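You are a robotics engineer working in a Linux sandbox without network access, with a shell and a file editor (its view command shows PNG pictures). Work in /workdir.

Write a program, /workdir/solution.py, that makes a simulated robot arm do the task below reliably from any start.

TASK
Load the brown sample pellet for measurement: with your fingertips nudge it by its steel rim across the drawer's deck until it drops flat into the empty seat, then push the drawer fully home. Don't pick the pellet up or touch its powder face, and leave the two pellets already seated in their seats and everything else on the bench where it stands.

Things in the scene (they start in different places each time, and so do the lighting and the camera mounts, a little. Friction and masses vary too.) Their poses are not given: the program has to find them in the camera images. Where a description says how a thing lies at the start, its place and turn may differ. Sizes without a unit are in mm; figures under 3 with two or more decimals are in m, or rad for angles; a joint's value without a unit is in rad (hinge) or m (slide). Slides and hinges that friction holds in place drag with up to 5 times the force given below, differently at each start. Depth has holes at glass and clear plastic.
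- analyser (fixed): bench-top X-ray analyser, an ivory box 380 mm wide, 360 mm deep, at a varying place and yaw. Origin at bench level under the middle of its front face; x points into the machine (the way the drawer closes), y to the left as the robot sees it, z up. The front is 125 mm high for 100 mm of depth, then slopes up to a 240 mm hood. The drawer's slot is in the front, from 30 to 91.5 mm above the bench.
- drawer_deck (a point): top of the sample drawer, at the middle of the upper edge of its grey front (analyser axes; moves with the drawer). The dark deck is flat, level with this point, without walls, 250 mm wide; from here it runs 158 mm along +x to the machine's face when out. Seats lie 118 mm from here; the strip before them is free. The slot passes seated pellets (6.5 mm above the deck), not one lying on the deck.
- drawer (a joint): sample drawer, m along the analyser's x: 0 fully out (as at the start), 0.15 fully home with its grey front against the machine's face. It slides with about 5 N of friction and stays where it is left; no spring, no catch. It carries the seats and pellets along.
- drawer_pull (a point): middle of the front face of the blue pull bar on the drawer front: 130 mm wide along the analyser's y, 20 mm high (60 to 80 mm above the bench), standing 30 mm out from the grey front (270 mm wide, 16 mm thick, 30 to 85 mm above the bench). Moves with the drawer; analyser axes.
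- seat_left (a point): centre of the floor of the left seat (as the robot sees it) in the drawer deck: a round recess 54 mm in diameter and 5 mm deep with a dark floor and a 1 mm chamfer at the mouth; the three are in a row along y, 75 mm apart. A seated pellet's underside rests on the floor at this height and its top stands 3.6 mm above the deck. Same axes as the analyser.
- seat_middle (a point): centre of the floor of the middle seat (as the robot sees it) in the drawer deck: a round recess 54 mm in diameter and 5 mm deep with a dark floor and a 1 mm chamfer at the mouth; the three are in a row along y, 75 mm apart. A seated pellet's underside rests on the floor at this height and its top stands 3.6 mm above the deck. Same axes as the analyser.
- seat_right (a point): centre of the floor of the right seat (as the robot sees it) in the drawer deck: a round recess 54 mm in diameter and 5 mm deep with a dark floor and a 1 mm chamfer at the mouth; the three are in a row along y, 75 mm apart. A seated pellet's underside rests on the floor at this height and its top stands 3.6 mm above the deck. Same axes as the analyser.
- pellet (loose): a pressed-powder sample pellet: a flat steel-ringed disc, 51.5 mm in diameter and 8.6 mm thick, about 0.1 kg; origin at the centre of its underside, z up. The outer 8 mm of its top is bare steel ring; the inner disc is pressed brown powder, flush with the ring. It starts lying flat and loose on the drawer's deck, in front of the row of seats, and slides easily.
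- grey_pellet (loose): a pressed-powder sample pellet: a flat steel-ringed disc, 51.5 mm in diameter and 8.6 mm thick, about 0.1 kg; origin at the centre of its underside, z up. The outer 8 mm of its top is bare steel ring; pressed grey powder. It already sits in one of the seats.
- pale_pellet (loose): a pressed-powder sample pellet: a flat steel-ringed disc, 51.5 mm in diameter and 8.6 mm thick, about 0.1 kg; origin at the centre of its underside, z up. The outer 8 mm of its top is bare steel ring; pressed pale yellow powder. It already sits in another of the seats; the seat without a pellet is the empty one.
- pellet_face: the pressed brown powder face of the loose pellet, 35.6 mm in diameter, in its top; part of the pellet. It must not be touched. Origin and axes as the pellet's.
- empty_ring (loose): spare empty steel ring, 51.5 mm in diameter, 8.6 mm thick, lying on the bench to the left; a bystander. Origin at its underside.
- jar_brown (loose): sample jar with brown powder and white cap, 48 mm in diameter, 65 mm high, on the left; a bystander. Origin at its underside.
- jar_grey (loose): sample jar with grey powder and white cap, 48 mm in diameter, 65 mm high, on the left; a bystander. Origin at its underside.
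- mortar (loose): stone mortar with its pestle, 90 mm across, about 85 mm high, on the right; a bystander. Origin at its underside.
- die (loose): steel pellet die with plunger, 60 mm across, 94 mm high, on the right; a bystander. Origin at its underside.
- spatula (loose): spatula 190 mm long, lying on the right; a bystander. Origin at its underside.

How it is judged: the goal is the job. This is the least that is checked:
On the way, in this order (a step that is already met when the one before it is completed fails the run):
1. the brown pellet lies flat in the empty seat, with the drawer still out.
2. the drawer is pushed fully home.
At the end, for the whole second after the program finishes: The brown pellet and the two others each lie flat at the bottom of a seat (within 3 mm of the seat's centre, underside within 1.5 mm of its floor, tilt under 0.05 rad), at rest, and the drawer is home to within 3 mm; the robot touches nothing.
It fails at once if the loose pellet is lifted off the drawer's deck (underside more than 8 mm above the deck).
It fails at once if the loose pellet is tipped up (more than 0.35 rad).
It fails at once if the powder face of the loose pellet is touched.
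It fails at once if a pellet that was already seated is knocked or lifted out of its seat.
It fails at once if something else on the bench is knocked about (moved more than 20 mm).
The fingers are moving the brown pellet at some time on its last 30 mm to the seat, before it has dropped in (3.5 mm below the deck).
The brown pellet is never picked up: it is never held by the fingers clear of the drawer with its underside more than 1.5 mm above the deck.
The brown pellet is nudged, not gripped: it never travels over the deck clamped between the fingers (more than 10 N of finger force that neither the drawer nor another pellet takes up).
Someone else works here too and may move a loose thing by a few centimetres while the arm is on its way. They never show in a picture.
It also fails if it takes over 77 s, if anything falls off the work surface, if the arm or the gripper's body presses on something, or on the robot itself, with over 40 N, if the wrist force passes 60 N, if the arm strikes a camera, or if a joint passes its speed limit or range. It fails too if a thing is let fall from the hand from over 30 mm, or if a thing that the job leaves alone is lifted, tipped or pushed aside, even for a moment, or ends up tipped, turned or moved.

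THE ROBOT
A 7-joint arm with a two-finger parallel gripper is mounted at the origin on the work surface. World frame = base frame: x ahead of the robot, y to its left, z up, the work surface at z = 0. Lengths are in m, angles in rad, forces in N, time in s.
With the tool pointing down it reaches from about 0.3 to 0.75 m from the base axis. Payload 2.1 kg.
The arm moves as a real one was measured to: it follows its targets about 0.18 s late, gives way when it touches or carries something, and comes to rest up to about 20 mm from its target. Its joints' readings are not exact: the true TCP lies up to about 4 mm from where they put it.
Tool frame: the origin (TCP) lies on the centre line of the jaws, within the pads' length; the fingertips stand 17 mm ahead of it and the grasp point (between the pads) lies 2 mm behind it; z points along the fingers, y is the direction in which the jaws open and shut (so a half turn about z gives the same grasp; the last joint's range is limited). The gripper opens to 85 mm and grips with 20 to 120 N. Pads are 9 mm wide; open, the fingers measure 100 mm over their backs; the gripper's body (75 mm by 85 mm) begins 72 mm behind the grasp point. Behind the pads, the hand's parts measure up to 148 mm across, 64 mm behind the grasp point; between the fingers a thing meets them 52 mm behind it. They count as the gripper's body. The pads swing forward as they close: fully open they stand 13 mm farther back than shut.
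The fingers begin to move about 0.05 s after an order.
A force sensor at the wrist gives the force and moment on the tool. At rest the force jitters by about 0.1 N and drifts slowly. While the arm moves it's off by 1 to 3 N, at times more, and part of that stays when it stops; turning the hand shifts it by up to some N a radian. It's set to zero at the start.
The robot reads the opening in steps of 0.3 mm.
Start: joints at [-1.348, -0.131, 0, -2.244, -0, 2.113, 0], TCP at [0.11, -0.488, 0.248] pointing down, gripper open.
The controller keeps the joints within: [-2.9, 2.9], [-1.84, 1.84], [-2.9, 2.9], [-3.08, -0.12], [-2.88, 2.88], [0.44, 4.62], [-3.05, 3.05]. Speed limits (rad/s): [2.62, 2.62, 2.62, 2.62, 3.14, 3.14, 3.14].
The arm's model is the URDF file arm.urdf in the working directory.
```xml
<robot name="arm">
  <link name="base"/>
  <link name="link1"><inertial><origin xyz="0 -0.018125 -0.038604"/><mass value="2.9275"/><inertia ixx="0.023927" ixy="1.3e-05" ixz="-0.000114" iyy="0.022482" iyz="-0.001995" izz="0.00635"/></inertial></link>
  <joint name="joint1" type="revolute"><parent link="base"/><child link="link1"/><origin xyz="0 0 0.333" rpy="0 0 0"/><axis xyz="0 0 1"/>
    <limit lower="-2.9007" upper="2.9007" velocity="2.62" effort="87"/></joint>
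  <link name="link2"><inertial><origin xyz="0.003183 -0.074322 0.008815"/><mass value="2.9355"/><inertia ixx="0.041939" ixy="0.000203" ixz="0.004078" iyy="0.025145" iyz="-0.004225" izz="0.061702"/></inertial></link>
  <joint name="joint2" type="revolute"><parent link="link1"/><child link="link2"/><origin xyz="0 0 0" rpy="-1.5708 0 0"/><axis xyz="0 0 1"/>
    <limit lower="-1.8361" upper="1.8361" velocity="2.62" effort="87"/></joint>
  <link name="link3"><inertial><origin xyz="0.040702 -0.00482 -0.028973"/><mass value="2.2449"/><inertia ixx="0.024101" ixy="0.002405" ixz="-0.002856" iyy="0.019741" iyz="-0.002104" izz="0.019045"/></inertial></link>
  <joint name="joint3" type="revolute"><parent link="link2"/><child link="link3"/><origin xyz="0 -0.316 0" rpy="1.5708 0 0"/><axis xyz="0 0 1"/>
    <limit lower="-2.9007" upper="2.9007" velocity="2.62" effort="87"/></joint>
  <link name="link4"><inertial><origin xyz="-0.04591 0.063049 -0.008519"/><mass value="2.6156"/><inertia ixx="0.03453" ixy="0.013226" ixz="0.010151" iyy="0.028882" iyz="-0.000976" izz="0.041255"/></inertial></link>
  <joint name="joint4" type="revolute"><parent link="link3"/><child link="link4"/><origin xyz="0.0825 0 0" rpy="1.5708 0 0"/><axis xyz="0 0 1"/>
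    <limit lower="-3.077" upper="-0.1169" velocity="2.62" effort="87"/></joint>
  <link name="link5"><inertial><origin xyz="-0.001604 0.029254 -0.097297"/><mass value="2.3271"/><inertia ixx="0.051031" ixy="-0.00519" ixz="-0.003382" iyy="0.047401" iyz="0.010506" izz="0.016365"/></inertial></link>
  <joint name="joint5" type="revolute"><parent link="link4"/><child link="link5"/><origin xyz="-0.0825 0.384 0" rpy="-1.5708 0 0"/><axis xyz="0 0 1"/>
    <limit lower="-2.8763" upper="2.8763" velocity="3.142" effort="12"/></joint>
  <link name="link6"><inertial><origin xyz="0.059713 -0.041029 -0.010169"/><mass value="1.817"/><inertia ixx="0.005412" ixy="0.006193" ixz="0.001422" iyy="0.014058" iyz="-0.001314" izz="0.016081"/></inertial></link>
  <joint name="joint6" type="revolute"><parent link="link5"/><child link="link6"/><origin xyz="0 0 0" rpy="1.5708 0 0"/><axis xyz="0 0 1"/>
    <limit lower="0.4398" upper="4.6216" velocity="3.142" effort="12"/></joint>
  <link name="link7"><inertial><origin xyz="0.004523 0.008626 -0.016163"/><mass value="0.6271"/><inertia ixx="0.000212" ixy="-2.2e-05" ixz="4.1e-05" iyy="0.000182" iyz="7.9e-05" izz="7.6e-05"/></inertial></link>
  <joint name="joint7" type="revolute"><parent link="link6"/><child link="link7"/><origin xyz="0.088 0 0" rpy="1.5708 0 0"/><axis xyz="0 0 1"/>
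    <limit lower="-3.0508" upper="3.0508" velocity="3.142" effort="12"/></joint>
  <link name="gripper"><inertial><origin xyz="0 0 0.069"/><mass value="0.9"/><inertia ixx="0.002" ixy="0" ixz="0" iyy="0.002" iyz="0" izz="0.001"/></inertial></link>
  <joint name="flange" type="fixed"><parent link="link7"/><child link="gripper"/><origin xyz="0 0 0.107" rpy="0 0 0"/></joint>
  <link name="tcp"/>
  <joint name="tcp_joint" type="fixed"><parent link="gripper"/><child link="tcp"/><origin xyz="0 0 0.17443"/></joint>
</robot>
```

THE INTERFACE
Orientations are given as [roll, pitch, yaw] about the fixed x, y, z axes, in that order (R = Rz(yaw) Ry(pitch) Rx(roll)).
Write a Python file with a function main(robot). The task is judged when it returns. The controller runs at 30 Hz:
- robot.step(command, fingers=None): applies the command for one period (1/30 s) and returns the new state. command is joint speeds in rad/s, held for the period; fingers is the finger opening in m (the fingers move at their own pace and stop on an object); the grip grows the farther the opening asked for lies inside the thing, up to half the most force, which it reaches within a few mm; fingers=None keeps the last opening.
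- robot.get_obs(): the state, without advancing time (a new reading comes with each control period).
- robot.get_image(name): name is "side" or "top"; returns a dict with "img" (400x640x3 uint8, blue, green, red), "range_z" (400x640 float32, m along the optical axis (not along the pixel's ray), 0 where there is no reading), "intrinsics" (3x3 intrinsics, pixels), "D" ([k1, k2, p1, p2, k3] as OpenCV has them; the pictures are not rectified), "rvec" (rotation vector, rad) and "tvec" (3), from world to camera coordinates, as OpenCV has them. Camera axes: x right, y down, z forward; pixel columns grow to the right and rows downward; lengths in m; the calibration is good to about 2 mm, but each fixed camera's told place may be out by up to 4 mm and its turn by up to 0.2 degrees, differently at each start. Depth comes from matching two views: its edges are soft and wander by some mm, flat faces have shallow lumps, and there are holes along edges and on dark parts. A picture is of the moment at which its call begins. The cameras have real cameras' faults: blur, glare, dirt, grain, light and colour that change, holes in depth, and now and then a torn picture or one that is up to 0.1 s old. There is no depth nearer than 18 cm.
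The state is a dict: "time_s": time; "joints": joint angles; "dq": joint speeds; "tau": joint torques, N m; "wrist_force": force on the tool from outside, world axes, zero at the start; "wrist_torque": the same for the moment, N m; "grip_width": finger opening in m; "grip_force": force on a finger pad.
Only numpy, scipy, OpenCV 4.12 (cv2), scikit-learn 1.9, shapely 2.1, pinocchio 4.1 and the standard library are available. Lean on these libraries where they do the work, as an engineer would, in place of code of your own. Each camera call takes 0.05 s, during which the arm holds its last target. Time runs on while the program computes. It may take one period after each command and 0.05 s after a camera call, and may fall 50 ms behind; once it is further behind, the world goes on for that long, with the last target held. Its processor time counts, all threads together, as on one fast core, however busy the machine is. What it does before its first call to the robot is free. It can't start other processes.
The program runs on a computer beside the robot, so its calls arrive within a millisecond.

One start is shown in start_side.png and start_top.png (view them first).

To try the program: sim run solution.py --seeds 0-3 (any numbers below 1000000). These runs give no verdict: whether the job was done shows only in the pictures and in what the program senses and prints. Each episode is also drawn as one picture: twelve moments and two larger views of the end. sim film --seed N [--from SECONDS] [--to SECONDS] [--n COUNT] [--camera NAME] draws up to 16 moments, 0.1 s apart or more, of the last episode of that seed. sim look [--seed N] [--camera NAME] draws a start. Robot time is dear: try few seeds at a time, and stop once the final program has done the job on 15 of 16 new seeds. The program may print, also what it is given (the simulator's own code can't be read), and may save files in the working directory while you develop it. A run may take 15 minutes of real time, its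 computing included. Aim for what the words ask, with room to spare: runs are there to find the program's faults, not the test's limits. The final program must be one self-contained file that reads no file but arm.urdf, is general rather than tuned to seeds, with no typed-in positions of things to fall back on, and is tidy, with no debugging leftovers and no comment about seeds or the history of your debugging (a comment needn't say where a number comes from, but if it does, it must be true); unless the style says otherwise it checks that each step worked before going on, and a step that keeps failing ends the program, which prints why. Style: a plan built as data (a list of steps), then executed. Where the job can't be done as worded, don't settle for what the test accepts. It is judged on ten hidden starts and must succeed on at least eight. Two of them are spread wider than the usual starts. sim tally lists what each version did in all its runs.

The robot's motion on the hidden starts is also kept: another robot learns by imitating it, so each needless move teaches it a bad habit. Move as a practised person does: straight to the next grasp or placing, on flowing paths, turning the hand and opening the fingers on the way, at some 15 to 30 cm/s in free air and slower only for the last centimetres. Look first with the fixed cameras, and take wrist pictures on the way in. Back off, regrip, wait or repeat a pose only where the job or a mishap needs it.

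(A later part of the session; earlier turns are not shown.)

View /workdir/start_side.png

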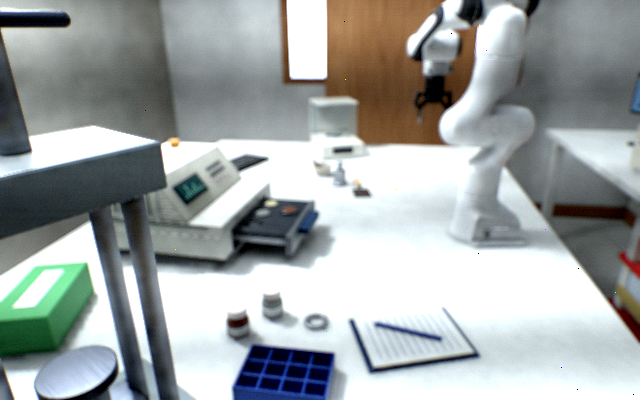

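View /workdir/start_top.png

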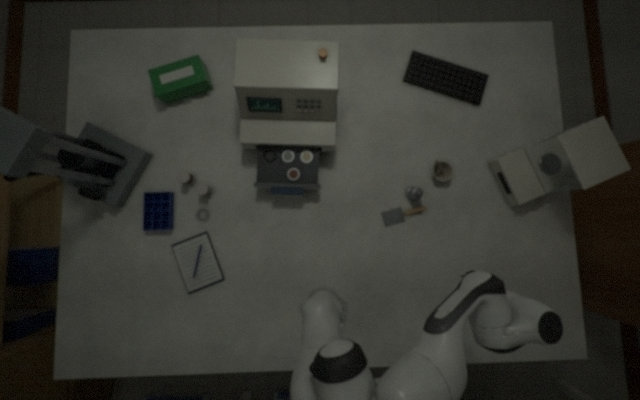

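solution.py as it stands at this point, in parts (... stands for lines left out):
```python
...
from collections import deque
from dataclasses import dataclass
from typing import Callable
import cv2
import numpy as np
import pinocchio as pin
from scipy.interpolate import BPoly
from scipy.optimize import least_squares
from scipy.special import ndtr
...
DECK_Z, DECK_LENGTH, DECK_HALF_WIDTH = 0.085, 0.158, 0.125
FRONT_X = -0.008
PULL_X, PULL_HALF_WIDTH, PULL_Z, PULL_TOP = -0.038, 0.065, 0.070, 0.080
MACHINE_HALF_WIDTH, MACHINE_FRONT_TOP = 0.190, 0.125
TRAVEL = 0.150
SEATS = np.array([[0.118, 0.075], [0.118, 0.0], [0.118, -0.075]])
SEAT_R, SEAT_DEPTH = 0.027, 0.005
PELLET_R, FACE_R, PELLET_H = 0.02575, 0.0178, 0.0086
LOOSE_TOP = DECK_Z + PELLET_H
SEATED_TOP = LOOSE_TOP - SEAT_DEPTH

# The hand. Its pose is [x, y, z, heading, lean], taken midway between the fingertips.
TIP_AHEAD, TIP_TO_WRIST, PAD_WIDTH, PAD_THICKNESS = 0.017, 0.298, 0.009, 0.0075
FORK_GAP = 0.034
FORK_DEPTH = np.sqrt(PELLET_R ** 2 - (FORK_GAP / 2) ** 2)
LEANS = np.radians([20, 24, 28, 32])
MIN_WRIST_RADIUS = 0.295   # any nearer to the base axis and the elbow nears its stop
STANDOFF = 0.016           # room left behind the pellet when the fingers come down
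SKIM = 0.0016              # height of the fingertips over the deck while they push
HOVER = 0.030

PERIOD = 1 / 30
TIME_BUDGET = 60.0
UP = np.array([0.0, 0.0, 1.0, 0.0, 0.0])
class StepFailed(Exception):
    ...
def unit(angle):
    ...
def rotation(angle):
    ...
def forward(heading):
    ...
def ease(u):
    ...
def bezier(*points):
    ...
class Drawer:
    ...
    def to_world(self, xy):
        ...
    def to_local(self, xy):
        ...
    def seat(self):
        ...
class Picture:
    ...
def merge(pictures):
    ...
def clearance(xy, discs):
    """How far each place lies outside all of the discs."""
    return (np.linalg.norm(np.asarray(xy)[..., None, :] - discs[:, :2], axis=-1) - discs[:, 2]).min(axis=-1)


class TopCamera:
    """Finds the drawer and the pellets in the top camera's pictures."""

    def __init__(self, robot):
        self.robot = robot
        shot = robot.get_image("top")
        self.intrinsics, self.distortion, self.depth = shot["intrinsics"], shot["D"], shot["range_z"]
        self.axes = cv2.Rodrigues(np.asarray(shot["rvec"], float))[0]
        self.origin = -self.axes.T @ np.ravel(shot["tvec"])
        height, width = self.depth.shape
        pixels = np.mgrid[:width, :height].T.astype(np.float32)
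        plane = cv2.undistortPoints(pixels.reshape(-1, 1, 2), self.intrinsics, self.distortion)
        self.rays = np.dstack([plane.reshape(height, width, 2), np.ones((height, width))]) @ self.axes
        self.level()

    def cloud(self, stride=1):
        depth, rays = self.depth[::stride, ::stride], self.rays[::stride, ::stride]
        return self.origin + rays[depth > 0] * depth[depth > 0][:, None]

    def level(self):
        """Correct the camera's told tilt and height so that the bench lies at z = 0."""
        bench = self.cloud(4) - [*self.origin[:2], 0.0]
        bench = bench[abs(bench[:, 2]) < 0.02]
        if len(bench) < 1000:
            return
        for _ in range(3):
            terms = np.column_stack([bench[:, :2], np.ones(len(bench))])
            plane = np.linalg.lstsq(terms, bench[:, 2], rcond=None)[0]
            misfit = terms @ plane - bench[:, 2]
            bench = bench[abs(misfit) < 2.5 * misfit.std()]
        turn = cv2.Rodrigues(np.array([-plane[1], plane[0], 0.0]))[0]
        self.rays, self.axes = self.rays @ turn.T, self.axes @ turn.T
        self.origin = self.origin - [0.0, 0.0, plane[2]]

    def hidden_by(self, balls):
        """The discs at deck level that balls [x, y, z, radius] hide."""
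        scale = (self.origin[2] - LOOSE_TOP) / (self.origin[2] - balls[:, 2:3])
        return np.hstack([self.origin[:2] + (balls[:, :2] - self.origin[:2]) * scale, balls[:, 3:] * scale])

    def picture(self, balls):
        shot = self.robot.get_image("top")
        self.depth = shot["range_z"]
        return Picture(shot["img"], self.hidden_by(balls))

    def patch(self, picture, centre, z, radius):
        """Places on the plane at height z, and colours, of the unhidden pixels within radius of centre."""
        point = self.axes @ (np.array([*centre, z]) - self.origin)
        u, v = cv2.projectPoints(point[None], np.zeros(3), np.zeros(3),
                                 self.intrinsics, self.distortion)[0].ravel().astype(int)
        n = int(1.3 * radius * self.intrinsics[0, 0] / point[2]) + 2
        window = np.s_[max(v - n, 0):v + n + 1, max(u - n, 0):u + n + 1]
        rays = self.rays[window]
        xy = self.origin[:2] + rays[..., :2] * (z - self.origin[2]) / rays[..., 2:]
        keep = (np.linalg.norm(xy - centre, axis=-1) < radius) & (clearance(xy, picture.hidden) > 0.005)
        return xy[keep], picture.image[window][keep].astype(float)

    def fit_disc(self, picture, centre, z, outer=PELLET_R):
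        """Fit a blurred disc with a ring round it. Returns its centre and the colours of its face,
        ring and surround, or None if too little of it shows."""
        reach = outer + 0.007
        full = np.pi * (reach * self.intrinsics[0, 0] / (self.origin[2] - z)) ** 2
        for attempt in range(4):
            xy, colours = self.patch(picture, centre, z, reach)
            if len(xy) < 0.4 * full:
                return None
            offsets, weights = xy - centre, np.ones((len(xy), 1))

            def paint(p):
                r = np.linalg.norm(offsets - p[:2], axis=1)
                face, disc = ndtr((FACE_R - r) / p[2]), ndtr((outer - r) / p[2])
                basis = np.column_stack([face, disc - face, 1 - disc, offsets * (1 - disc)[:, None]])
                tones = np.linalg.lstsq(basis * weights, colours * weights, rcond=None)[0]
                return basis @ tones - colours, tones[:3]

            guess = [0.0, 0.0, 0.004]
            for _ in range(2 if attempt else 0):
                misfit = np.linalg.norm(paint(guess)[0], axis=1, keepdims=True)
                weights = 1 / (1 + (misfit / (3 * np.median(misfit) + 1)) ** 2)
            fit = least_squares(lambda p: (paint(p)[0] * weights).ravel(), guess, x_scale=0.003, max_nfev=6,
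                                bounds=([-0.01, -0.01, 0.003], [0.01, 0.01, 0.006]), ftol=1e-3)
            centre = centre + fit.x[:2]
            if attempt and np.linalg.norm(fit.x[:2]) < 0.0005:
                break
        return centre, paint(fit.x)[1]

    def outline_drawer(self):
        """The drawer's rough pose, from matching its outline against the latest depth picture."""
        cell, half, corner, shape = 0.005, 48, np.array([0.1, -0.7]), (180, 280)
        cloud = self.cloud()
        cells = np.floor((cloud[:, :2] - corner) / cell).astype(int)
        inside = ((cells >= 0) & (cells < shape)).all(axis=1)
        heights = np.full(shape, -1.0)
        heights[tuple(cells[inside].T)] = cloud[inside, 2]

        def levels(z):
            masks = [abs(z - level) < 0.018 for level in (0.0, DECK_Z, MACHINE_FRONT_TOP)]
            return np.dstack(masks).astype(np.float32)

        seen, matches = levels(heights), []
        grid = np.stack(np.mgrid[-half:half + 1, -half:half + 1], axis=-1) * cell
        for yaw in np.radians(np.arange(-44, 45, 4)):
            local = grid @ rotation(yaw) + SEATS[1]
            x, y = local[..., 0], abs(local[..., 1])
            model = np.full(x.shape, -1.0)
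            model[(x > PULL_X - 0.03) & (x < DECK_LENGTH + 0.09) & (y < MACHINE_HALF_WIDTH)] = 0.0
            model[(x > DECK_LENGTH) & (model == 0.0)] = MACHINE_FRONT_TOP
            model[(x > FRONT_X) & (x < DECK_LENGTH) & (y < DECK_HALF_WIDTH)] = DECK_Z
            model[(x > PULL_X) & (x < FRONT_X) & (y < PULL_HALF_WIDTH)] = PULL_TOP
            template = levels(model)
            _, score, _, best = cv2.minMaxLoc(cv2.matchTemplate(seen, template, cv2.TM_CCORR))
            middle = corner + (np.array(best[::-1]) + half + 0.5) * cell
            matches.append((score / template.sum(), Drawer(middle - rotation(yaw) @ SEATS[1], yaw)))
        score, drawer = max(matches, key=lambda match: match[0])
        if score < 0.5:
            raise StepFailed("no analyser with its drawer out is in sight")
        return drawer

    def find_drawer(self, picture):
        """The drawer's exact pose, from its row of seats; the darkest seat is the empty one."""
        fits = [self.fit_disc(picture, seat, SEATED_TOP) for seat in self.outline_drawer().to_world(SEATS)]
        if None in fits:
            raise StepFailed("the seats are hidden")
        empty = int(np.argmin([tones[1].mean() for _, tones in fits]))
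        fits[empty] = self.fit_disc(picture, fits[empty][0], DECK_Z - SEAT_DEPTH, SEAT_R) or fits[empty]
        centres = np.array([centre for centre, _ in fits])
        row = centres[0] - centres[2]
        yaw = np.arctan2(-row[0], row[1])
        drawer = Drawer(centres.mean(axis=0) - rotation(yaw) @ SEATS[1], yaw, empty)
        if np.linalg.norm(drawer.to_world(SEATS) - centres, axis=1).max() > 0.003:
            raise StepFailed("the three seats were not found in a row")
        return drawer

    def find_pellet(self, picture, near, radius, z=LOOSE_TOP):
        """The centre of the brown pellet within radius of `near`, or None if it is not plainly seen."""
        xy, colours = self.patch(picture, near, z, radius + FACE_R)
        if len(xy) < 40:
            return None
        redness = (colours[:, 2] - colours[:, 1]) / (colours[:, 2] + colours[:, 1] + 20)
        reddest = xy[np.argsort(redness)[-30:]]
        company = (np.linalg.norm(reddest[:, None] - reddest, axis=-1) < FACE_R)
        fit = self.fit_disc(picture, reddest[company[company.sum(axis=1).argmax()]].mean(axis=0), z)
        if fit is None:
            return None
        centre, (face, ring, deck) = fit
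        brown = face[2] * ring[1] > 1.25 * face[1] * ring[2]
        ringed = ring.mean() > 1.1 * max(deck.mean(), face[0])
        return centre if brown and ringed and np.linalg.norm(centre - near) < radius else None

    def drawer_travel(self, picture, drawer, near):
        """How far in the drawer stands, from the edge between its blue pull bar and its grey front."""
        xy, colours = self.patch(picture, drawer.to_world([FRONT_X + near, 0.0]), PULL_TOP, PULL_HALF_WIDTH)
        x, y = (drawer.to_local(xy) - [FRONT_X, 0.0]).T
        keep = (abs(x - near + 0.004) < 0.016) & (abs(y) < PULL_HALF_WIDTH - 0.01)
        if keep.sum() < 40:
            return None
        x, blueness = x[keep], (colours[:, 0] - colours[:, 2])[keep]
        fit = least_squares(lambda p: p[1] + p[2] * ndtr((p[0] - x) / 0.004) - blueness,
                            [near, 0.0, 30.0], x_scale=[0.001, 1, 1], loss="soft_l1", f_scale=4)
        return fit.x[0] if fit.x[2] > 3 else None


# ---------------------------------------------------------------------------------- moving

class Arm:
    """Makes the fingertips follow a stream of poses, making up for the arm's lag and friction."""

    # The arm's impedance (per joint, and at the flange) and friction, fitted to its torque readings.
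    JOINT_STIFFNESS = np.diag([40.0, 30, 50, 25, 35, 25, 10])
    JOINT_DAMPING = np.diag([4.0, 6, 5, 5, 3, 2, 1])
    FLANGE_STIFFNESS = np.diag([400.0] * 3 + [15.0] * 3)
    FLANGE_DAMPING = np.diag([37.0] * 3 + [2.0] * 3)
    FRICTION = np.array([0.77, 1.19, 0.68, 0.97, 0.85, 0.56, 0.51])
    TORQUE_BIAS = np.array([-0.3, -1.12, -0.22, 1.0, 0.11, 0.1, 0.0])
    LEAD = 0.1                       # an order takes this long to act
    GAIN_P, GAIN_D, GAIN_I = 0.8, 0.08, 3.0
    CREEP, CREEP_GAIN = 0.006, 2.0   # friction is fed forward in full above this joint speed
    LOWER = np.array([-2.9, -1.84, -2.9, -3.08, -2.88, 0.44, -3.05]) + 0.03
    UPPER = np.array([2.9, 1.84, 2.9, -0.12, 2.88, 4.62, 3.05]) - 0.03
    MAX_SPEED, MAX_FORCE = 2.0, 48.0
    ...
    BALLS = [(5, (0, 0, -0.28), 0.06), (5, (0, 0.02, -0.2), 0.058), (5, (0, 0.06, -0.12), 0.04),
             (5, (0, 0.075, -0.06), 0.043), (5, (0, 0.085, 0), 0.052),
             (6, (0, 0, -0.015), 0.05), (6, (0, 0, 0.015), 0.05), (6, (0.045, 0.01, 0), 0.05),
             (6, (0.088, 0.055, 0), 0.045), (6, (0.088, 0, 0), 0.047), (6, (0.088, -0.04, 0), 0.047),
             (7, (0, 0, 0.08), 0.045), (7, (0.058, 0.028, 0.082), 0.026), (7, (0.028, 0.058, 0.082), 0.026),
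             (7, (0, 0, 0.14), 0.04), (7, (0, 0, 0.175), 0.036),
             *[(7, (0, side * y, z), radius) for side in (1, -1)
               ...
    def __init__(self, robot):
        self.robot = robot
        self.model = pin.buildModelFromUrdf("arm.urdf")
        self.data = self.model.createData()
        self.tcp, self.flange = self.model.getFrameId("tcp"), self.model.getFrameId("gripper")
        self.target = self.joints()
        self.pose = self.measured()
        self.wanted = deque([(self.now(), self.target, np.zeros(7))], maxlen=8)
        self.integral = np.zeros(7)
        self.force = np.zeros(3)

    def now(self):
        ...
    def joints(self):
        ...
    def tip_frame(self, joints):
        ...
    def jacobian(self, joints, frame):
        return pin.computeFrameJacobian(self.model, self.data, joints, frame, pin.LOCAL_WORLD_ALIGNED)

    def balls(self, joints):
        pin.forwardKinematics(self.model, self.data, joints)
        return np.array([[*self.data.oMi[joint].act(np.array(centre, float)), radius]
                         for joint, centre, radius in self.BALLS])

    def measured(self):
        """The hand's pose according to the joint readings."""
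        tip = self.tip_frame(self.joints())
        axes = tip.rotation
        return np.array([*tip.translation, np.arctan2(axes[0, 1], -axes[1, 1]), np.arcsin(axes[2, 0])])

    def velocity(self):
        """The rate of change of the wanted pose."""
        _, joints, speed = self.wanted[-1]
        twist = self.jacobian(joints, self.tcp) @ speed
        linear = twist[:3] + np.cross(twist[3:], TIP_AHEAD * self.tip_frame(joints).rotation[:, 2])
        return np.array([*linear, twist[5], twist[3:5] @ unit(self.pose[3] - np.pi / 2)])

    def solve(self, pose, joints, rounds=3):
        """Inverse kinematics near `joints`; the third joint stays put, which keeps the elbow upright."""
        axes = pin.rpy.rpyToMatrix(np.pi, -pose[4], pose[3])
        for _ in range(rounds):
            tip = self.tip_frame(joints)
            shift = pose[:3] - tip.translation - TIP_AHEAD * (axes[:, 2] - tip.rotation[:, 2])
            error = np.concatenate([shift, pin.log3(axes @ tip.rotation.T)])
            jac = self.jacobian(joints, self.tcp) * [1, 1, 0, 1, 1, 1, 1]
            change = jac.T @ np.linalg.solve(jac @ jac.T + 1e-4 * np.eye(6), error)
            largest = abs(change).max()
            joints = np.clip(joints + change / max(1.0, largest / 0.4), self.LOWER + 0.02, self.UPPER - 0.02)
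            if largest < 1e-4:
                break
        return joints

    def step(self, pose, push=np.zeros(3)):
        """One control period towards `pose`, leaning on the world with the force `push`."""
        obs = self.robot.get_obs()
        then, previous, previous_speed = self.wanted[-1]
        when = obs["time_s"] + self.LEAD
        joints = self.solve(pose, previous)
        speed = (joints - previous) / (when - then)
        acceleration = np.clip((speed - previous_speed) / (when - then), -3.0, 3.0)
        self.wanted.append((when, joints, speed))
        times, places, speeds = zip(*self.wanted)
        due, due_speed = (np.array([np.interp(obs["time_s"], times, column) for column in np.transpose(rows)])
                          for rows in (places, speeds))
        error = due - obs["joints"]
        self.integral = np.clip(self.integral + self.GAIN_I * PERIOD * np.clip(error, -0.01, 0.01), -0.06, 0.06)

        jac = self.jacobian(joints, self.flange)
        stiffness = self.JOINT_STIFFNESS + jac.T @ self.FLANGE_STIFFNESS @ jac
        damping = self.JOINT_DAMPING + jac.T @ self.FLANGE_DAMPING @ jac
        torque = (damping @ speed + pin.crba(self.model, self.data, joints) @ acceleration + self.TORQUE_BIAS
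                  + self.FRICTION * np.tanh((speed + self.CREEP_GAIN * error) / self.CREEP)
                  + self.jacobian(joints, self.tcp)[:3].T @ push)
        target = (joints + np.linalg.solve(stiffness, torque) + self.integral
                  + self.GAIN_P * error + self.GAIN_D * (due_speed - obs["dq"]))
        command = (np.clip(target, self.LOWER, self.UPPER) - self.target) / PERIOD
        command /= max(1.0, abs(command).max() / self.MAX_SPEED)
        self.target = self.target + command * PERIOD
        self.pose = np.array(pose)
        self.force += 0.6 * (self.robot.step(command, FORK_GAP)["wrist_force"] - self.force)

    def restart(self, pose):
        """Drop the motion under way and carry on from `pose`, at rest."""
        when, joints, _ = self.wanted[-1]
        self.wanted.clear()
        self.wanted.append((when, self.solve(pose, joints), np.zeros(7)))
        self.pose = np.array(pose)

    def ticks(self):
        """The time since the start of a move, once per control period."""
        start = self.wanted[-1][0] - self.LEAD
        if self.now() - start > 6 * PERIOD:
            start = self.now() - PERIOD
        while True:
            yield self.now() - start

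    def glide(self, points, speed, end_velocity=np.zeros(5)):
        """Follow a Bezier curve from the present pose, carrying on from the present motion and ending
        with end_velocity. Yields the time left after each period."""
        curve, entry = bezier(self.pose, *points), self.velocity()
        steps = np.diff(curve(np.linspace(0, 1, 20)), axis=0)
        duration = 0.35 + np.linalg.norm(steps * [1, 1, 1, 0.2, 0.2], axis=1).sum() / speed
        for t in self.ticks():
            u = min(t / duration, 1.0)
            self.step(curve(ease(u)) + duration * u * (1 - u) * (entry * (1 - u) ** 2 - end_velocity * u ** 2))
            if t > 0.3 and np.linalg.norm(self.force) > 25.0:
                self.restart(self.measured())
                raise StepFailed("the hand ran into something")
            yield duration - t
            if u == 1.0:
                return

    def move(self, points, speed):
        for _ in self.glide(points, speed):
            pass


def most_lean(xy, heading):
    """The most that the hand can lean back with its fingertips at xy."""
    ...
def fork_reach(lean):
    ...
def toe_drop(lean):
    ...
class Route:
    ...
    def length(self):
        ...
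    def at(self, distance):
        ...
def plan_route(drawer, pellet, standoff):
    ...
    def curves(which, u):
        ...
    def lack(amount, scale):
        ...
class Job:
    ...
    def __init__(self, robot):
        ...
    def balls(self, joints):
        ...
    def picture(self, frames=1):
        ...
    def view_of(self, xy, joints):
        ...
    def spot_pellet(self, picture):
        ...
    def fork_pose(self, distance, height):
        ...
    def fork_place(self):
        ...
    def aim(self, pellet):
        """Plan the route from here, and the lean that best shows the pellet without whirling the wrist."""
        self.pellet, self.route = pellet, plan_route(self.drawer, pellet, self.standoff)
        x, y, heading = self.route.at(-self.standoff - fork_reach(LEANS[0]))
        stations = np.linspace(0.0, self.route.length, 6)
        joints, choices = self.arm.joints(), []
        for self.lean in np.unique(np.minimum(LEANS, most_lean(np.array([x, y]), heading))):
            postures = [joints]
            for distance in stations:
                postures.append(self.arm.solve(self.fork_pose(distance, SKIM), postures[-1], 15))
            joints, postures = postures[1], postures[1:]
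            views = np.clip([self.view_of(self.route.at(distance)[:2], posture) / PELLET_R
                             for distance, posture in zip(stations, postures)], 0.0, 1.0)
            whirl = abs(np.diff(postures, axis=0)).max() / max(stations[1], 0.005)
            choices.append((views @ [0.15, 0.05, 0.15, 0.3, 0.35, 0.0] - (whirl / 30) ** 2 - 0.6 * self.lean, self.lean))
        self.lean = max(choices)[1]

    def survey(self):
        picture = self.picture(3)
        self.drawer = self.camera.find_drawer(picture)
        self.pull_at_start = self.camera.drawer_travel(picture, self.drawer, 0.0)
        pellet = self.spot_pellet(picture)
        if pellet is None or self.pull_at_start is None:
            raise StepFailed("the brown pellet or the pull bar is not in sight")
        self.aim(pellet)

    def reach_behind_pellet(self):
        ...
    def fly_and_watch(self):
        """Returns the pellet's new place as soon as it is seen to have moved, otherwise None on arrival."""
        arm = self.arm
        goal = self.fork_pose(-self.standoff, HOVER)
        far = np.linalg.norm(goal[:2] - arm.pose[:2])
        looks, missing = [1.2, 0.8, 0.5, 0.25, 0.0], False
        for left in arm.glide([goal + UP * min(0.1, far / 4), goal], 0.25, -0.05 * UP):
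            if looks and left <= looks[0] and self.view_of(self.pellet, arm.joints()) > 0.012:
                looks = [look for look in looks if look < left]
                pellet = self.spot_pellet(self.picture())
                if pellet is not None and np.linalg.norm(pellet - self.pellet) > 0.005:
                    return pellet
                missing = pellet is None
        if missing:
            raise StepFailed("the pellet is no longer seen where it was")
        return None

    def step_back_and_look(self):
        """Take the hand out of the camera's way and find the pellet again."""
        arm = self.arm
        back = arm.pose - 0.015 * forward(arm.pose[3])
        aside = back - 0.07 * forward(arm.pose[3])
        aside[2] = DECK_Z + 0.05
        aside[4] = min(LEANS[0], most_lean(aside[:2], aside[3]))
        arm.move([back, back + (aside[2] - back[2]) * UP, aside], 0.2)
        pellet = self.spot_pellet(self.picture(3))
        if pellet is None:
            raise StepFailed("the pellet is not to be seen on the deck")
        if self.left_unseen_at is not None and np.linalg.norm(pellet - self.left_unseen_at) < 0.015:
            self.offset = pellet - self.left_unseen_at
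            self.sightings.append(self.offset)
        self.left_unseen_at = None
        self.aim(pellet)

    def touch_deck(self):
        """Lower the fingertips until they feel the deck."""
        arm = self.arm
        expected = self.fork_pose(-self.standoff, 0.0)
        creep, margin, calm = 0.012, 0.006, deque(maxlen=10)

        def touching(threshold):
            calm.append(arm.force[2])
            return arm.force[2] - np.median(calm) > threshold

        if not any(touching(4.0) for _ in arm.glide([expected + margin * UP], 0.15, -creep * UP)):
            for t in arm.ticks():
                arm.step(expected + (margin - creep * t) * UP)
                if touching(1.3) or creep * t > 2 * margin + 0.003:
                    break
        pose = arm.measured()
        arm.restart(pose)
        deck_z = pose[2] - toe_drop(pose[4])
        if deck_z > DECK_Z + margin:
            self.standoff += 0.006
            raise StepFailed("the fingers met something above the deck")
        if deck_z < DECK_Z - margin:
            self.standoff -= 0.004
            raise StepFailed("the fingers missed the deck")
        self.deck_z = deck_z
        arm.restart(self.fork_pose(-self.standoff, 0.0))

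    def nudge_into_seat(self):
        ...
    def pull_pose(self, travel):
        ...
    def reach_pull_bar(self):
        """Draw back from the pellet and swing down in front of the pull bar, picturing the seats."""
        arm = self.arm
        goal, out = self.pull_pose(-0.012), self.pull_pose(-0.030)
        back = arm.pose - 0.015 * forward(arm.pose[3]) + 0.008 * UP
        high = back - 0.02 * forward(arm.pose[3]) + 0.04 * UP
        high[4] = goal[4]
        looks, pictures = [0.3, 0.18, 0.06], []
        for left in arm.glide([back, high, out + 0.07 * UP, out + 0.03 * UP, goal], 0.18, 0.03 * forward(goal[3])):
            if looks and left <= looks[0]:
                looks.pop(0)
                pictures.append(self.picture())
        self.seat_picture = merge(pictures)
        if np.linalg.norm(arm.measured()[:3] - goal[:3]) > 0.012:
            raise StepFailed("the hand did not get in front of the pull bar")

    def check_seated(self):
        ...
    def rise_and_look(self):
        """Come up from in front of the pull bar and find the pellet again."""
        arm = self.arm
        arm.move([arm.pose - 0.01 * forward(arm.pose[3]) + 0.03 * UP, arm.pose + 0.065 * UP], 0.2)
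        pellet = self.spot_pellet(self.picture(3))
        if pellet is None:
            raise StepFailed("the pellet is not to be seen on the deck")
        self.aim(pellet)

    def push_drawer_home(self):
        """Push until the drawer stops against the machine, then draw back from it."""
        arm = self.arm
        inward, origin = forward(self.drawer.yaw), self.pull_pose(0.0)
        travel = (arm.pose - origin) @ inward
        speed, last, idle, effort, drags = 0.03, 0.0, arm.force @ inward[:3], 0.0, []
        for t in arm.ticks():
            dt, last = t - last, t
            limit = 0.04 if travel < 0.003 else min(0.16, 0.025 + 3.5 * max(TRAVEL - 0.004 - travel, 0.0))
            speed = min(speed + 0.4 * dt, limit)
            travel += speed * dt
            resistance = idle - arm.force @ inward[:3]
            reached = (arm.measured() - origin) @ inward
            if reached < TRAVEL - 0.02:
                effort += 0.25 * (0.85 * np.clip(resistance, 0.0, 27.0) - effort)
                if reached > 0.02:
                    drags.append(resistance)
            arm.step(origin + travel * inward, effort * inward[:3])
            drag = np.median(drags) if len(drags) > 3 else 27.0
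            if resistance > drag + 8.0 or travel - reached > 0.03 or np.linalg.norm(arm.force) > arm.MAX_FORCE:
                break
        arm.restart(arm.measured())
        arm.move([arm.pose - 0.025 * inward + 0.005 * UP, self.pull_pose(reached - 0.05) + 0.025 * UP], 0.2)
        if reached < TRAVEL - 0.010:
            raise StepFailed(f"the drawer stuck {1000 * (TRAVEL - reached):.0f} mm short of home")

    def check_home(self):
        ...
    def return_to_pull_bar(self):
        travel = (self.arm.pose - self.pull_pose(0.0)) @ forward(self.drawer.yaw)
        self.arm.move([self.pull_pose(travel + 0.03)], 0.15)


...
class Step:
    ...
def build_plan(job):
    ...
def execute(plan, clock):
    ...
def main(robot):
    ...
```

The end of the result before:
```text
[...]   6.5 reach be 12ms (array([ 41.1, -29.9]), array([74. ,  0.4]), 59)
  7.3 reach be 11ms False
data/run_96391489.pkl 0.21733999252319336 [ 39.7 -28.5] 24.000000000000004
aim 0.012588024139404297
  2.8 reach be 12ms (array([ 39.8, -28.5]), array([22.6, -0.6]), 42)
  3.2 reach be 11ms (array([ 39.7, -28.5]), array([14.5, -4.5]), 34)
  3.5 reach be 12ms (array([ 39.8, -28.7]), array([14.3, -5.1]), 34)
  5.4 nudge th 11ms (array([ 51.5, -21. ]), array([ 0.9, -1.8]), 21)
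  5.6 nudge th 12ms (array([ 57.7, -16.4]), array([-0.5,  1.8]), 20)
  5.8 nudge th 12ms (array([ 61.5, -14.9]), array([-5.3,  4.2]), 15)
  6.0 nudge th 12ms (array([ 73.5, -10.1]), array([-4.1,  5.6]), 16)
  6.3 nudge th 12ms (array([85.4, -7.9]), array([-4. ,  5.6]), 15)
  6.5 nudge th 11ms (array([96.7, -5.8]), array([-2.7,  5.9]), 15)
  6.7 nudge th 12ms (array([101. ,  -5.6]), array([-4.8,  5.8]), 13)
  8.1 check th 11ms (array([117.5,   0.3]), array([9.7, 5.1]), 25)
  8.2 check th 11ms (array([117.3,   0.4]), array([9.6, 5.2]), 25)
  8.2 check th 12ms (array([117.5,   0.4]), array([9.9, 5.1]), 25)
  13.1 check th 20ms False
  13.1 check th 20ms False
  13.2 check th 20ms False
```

```bash
cd /workdir; python3 - <<'E'
s=open('solution.py').read()
def rep(a,b,n=1):
    global s
    assert s.count(a)>=1,a
    s=s.replace(a,b)
def between(a,b,new):
    global s
    i=s.index(a);j=s.index(b,i);s=s[:i]+new+s[j:]
rep("MIN_WRIST_RADIUS = 0.295 ","MIN_WRIST_RADIUS = 0.310 ")
rep("        self.pose = self.measured()\n","")
between("    def measured(self):","    def solve(",'''    def pose_at(self, joints):
        tip = self.tip_frame(joints)
        axes = tip.rotation
        return np.array([*tip.translation, np.arctan2(axes[0, 1], -axes[1, 1]), np.arcsin(axes[2, 0])])

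    def measured(self):
        """The hand's pose according to the joint readings."""
        return self.pose_at(self.joints())

    @property
    def pose(self):
        """The pose last asked for."""
        return self.pose_at(self.wanted[-1][1])

    def tip_jacobian(self, joints):
        jac = self.jacobian(joints, self.tcp)
        jac[:3] -= pin.skew(TIP_AHEAD * self.tip_frame(joints).rotation[:, 2]) @ jac[3:]
        return jac

''')
between("    def solve(","        obs = self.robot.get_obs()\n        then",'''    def solve(self, pose, joints, rounds=3, wrist_fixed=False):
        """Inverse kinematics near `joints`; the third joint stays put, which keeps the elbow upright.
        With wrist_fixed the last three stay put too, and only the fingertips' place is met."""
        free, rows = ([0, 1, 3], 3) if wrist_fixed else ([0, 1, 3, 4, 5, 6], 6)
        joints = joints.copy()
        for _ in range(rounds):
            tip = self.tip_frame(joints)
            error = pose[:3] - tip.translation
            if not wrist_fixed:
                axes = pin.rpy.rpyToMatrix(np.pi, -pose[4], pose[3])
                error = np.concatenate([error, pin.log3(axes @ tip.rotation.T)])
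            jac = self.tip_jacobian(joints)[:rows, free]
            change = np.linalg.solve(jac.T @ jac + 1e-5 * np.eye(rows), jac.T @ error)
            largest = abs(change).max()
            joints[free] += change / max(1.0, largest / 0.3)
            joints = np.clip(joints, self.LOWER + 0.02, self.UPPER - 0.02)
            if largest < 1e-4:
                break
        return joints

    def posture(self, pose):
        """The joint angles for a pose, with the wrist rolled to the side that the heading calls for."""
        bearing = np.arctan2(pose[1], pose[0])
        roll = np.tanh((pose[3] - bearing) / 0.15)
        return self.solve(pose, np.array([bearing, 0.0, 0.0, -2.5, roll, 2.7, -1.6 * roll]), 30)

    def step(self, pose, push=np.zeros(3)):
        """One control period towards `pose`, leaning on the world with the force `push`."""
        self.track(self.solve(pose, self.wanted[-1][1]), push)

    def track(self, joints, push=np.zeros(3)):
''')
rep("        joints = self.solve(pose, previous)\n","")
rep("self.jacobian(joints, self.tcp)[:3].T @ push","self.tip_jacobian(joints)[:3].T @ push")
rep("        self.pose = np.array(pose)\n","")
between("    def glide(","            if t > 0.3 and np",'''    def glide(self, via, goal, speed, end_velocity=np.zeros(5)):
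        """Carry the fingertips along a Bezier curve with the control points `via` while the wrist turns
        evenly, going on from the present motion and ending with end_velocity. Yields the time left."""
        _, first, first_speed = self.wanted[-1]
        last = self.solve(goal, first, 10) if abs(goal - self.pose)[3:].max() < 0.05 else self.posture(goal)
        last_speed = (self.solve(goal + 0.01 * end_velocity, last) - last) / 0.01
        curve = bezier(*(point[:3] for point in (self.pose, *via, goal)))
        entry = self.tip_jacobian(first)[:3] @ first_speed
        length = np.linalg.norm(np.diff(curve(np.linspace(0, 1, 20)), axis=0), axis=1).sum()
        duration = 0.35 + max(length / speed, abs(last - first).max() / self.TURN_SPEED)
        for t in self.ticks():
            u = min(t / duration, 1.0)
            fade_out, fade_in = duration * u * (1 - u) ** 3, duration * (u - 1) * u ** 3
            place = curve(ease(u)) + fade_out * entry + fade_in * end_velocity[:3]
            joints = first + (last - first) * ease(u) + fade_out * first_speed + fade_in * last_speed
            self.track(self.solve(place, joints, 5, wrist_fixed=True))
''')
rep("MAX_SPEED, MAX_FORCE = 2.0, 48.0","TURN_SPEED, MAX_SPEED, MAX_FORCE = 1.3, 2.2, 48.0")
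rep("""    def move(self, points, speed):
        for _ in self.glide(points, speed):""","""    def move(self, via, goal, speed):
        for _ in self.glide(via, goal, speed):""")
rep("arm.glide([goal + UP * min(0.1, far / 4), goal], 0.25,","arm.glide([goal + UP * min(0.1, far / 4)], goal, 0.22,")
rep("arm.move([back, back + (aside[2] - back[2]) * UP, aside], 0.2)","arm.move([back, back + (aside[2] - back[2]) * UP], aside, 0.15)")
rep("arm.glide([expected + margin * UP], 0.15,","arm.glide([], expected + margin * UP, 0.15,")
rep("        high[4] = goal[4]\n","")
rep("arm.glide([back, high, out + 0.07 * UP, out + 0.03 * UP, goal], 0.18,","arm.glide([back, high, out + 0.07 * UP, out + 0.03 * UP], goal, 0.18,")
rep("+ 0.03 * UP, arm.pose + 0.065 * UP], 0.2)","+ 0.03 * UP], arm.pose + 0.065 * UP, 0.2)")
rep("+ 0.005 * UP, self.pull_pose(reached - 0.05) + 0.025 * UP], 0.2)","+ 0.005 * UP], self.pull_pose(reached - 0.05) + 0.025 * UP, 0.2)")
rep("self.arm.move([self.pull_pose(travel + 0.03)], 0.15)","self.arm.move([], self.pull_pose(travel + 0.03), 0.15)")
between("        joints, choices = self.arm.joints(), []","    def survey(",'''        choices = []
        for self.lean in np.unique(np.minimum(LEANS, most_lean(np.array([x, y]), heading))):
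            postures = [self.arm.posture(self.fork_pose(-self.standoff, HOVER))]
            for distance in stations:
                postures.append(self.arm.solve(self.fork_pose(distance, SKIM), postures[-1], 15))
            postures = np.array(postures[1:])
            views = np.clip([self.view_of(self.route.at(distance)[:2], posture) / PELLET_R
                             for distance, posture in zip(stations, postures)], 0.0, 1.0)
            whirl = abs(np.diff(postures, axis=0)).max() / max(stations[1], 0.005)
            twist = max(abs(postures[:, 4]).max() - 1.7, 0.0)
            merit = views @ [0.15, 0.05, 0.15, 0.3, 0.35, 0.0] - (whirl / 30) ** 2 - twist - 0.6 * self.lean
            choices.append((merit, self.lean))
        self.lean = max(choices)[1]

''')
open('solution.py','w').write(s)
E
OMP_NUM_THREADS=1 python3 dev/mock.py 60
```

```text
     lean   zmin   zmax    lat   over    bar     Fz   vfly  vpush  vback     t0     t2     t3     q4     q7
 0  32.00   0.80   1.79   0.05   0.64  31.41   4.54   1.13   0.35   1.03   3.85   7.85   9.33  -2.86   2.10
 1  32.00   1.08   2.38  -0.14   0.56  28.88   2.27   1.19   0.22   0.66   3.65   7.07   8.62  -2.91   1.97
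 2  32.00   1.13   1.94  -0.21   0.29  31.60   3.00   1.16   0.19   1.03   3.92   7.65   9.13  -2.81   1.95
 3  28.00   0.91   1.87   0.10   0.79  29.66   3.49   0.88   0.49   1.59   3.18   6.70   8.58  -3.04   1.72
 4  32.00   1.14   1.84  -0.36   0.72  28.93   3.45   1.18   0.34   0.80   3.15   7.60   9.15  -2.82   2.31
 5  24.00   0.89   2.20  -0.37   0.44  28.81   5.08   1.30   0.45   1.01   2.75   8.02   9.57  -2.95   2.09
 6  32.00   1.13   2.08  -0.12   0.55  30.09   2.56   1.12   0.23   1.58   3.68   7.57   9.32  -2.84   1.91
 7  28.00   0.74   2.54   0.03   0.33  30.96   4.66   1.24   0.27   0.88   3.82   9.10  10.65  -3.00   2.28
 8  32.00   0.65   2.44  -0.26   0.41  28.14   3.90   1.05   0.39   1.67   3.22   8.60  10.82  -2.99   2.17
 9  24.00   1.19   2.00  -0.11   0.22  29.33   2.85   0.85   0.45   1.56   2.83   6.57   8.12  -2.84   1.56
10  28.00   1.08   1.95   0.49   0.47  30.85   3.29   0.78   0.55   1.37   2.98   6.68   8.17  -2.95   1.60
11  32.00   1.08   1.83   0.01   0.30  31.27   4.28   1.07   0.28   0.93   3.78   9.17  10.72  -2.77   2.21
12  28.00   1.19   2.30   0.11   0.30  30.66   3.95   1.24   0.89   0.94   2.78   6.28   7.83  -2.96   1.46
13  28.00   1.05   2.22   0.34   0.61  28.86   3.27   0.98   0.46   1.58   3.52   7.18   9.00  -3.04   1.72
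14  28.00   1.11   1.91  -0.19   0.60  29.09   3.96   1.24   0.14   1.03   4.18   7.92   9.40  -2.86   1.85
15  32.00   1.23   2.20   0.07   0.46  28.24   3.31   1.08   0.17   1.56   3.02   7.05   8.77  -3.03   2.05
16  24.00   1.14   2.12  -0.11   0.20  31.66   2.43   0.81   0.22   0.64   3.22   6.45   8.00  -2.71   1.45
17  28.00   0.93   2.18  -0.21   0.15  32.99   3.52   0.92   0.32   1.41   3.42   7.33   8.88  -3.05   1.80
18  32.00   0.89   2.18   0.07   0.48  29.45   3.91   0.96   0.60   1.58   3.18   6.97   8.72  -2.84   1.83
19  28.00   0.94   2.16  -0.44   0.41  30.99   3.49   0.89   0.36   0.96   3.62   6.92   8.47  -2.84   1.54
20  32.00   1.14   2.17  -0.01   0.22  28.93   3.20   1.20   0.37   1.56   3.75   7.42   9.03  -2.98   1.93
21  32.00   0.90   1.87   0.06   0.36  28.85   4.43   1.17   0.22   1.08   3.58   8.13   9.68  -2.95   2.11
22  32.00   1.12   2.00   0.12   0.31  31.81   2.66   1.17   0.26   1.01   3.75   7.53   9.08  -2.89   1.91
23  32.00   1.04   1.79  -0.19   0.42  31.30   4.62   1.28   0.16   1.03   3.98   8.05   9.53  -2.90   2.07
24 the hand did not get in front of the pull bar
25  32.00   0.93   1.98   0.18   0.24  31.87   3.73   1.28   0.84   1.28   2.75   6.37   7.92  -2.84   1.82
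26  32.00   1.09   1.99  -0.49   0.63  29.59   3.93   1.16   0.39   1.62   3.65   7.35   9.30  -3.01   1.95
27  23.00   1.06   2.31   0.27   0.33  32.21   3.07   1.49   0.34   1.25   3.45   6.95   8.43  -3.05   1.16
28  32.00   0.12   2.67  -0.70   0.88  28.07   4.22   1.09   0.40   1.65   3.28   8.87  11.18  -3.01   2.18
29  20.00   1.06   1.72   0.16   0.46  29.71   5.01   0.94   0.26   1.06   3.00   7.13   8.65  -3.05   1.82
30  20.00   0.96   2.10   0.19   0.38  31.15   3.67   0.93   0.82   0.97   3.25   7.00   8.55  -3.04   0.81
31  28.00   0.08   2.11  -0.68   0.32  24.89   4.95   1.17   0.42   1.53   3.38   8.15   9.70  -3.05   2.13
32  32.00   1.07   2.13   0.00   0.25  28.84   2.88   0.85   0.36   1.60   3.55   7.10   8.88  -2.82   1.82
33  32.00   1.13   1.94  -0.06   0.40  29.82   4.56   1.19   0.50   1.59   3.68   8.97  10.85  -3.04   2.27
34  32.00   0.72   2.15  -0.47   1.49  28.99   5.11   1.23   0.54   1.62   3.02   8.95  11.17  -3.02   2.28
35  32.00   1.09   1.74  -0.08   0.01  31.47   3.72   1.54   0.35   0.81   2.72   8.22   9.77  -2.88   2.35
36  32.00   0.99   1.94  -0.28   0.59  31.61   4.56   1.39   0.41   0.68   2.95   7.97   9.52  -2.74   2.41
37  32.00   0.71   2.01   0.08   0.19  29.62   3.18   1.26   0.35   1.62   3.65   8.97  10.92  -3.03   2.18
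38  32.00   1.13   1.98  -0.08   0.32  30.45   3.05   1.41   0.23   1.65   3.58   7.55   9.67  -3.05   2.05
39  32.00   0.81   2.11   0.37   0.54  28.38   4.49   0.99   0.65   1.61   3.23   8.27  10.22  -2.74   2.00
40  32.00   0.43   2.10   0.16   0.69  29.36   3.99   1.09   0.37   1.57   3.25   8.17   9.92  -3.03   2.17
41  28.00   1.04   2.28  -0.19   0.11  31.15   3.25   0.75   0.27   0.83   3.22   6.58   8.13  -2.66   1.56
42  28.00   0.76   2.01   0.14   0.58  29.30   3.81   0.82   0.41   1.61   3.02   6.60   8.55  -3.03   1.69
43  28.00   1.02   1.94  -0.02   0.36  28.54   4.13   1.29   0.81   1.63   3.22   6.93   8.92  -2.98   1.59
44  28.00   0.63   2.32   0.09   0.40  30.66   4.27   1.34   1.01   0.98   3.08   6.72   8.20  -3.01   1.47
45  32.00   1.10   1.83   0.46   0.92  28.03   4.66   1.06   0.45   1.62   3.05   8.35  10.33  -2.78   2.06
46  28.00   0.20   1.99  -0.36   0.24  31.46   3.98   0.96   0.31   0.95   3.35   8.55  10.10  -2.77   2.09
47  32.00   1.20   2.36  -0.56   0.17  30.76   3.25   0.96   0.33   1.57   4.08   7.90   9.52  -2.88   1.80
48  32.00   1.03   1.77  -0.28   0.34  30.74   4.70   0.95   0.37   1.55   3.52   9.07  10.68  -3.02   2.25
49  32.00   1.03   2.26  -0.08   0.26  30.71   3.17   1.33   0.30   1.32   3.65   7.07   8.55  -3.04   2.00
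50  28.00   0.98   2.22  -0.19   0.10  31.07   4.40   1.33   0.51   0.94   2.95   8.95  10.50  -2.90   2.31
51  32.00   1.19   1.56  -0.04   0.44  28.92   4.60   1.20   0.14   0.73   3.75   7.35   8.90  -2.81   2.05
52  28.00   1.26   2.29   0.16   0.46  29.52   4.08   1.36   0.99   1.56   3.08   6.90   8.52  -2.98   1.46
53  32.00   1.18   2.07  -0.72   0.47  28.77   3.58   0.83   0.86   1.62   3.65   7.98   9.87  -2.71   1.86
54  32.00   1.27   1.93   0.06   0.51  28.38   2.64   1.06   0.19   1.60   3.08   7.02   8.97  -3.02   2.06
55  32.00   0.89   2.21  -0.01   0.28  30.00   3.71   1.52   0.95   1.62   3.35   6.88   8.70  -2.85   1.97
56  32.00   1.17   1.94  -0.09   0.68  28.88   2.26   0.95   0.33   1.64   3.18   7.28   9.33  -2.70   1.81
57  28.00   0.95   2.11  -0.29   0.12  31.70   3.77   0.80   0.32   0.80   3.12   6.78   8.33  -2.89   1.74
58  28.00   0.91   2.28  -0.00   0.12  28.77   4.79   0.96   0.28   1.58   3.75   7.98   9.67  -2.95   1.81
59  28.00   1.11   2.36  -0.12   0.51  30.88   3.10   1.28   0.23   0.88   3.98   7.22   8.70  -2.97   1.87
```

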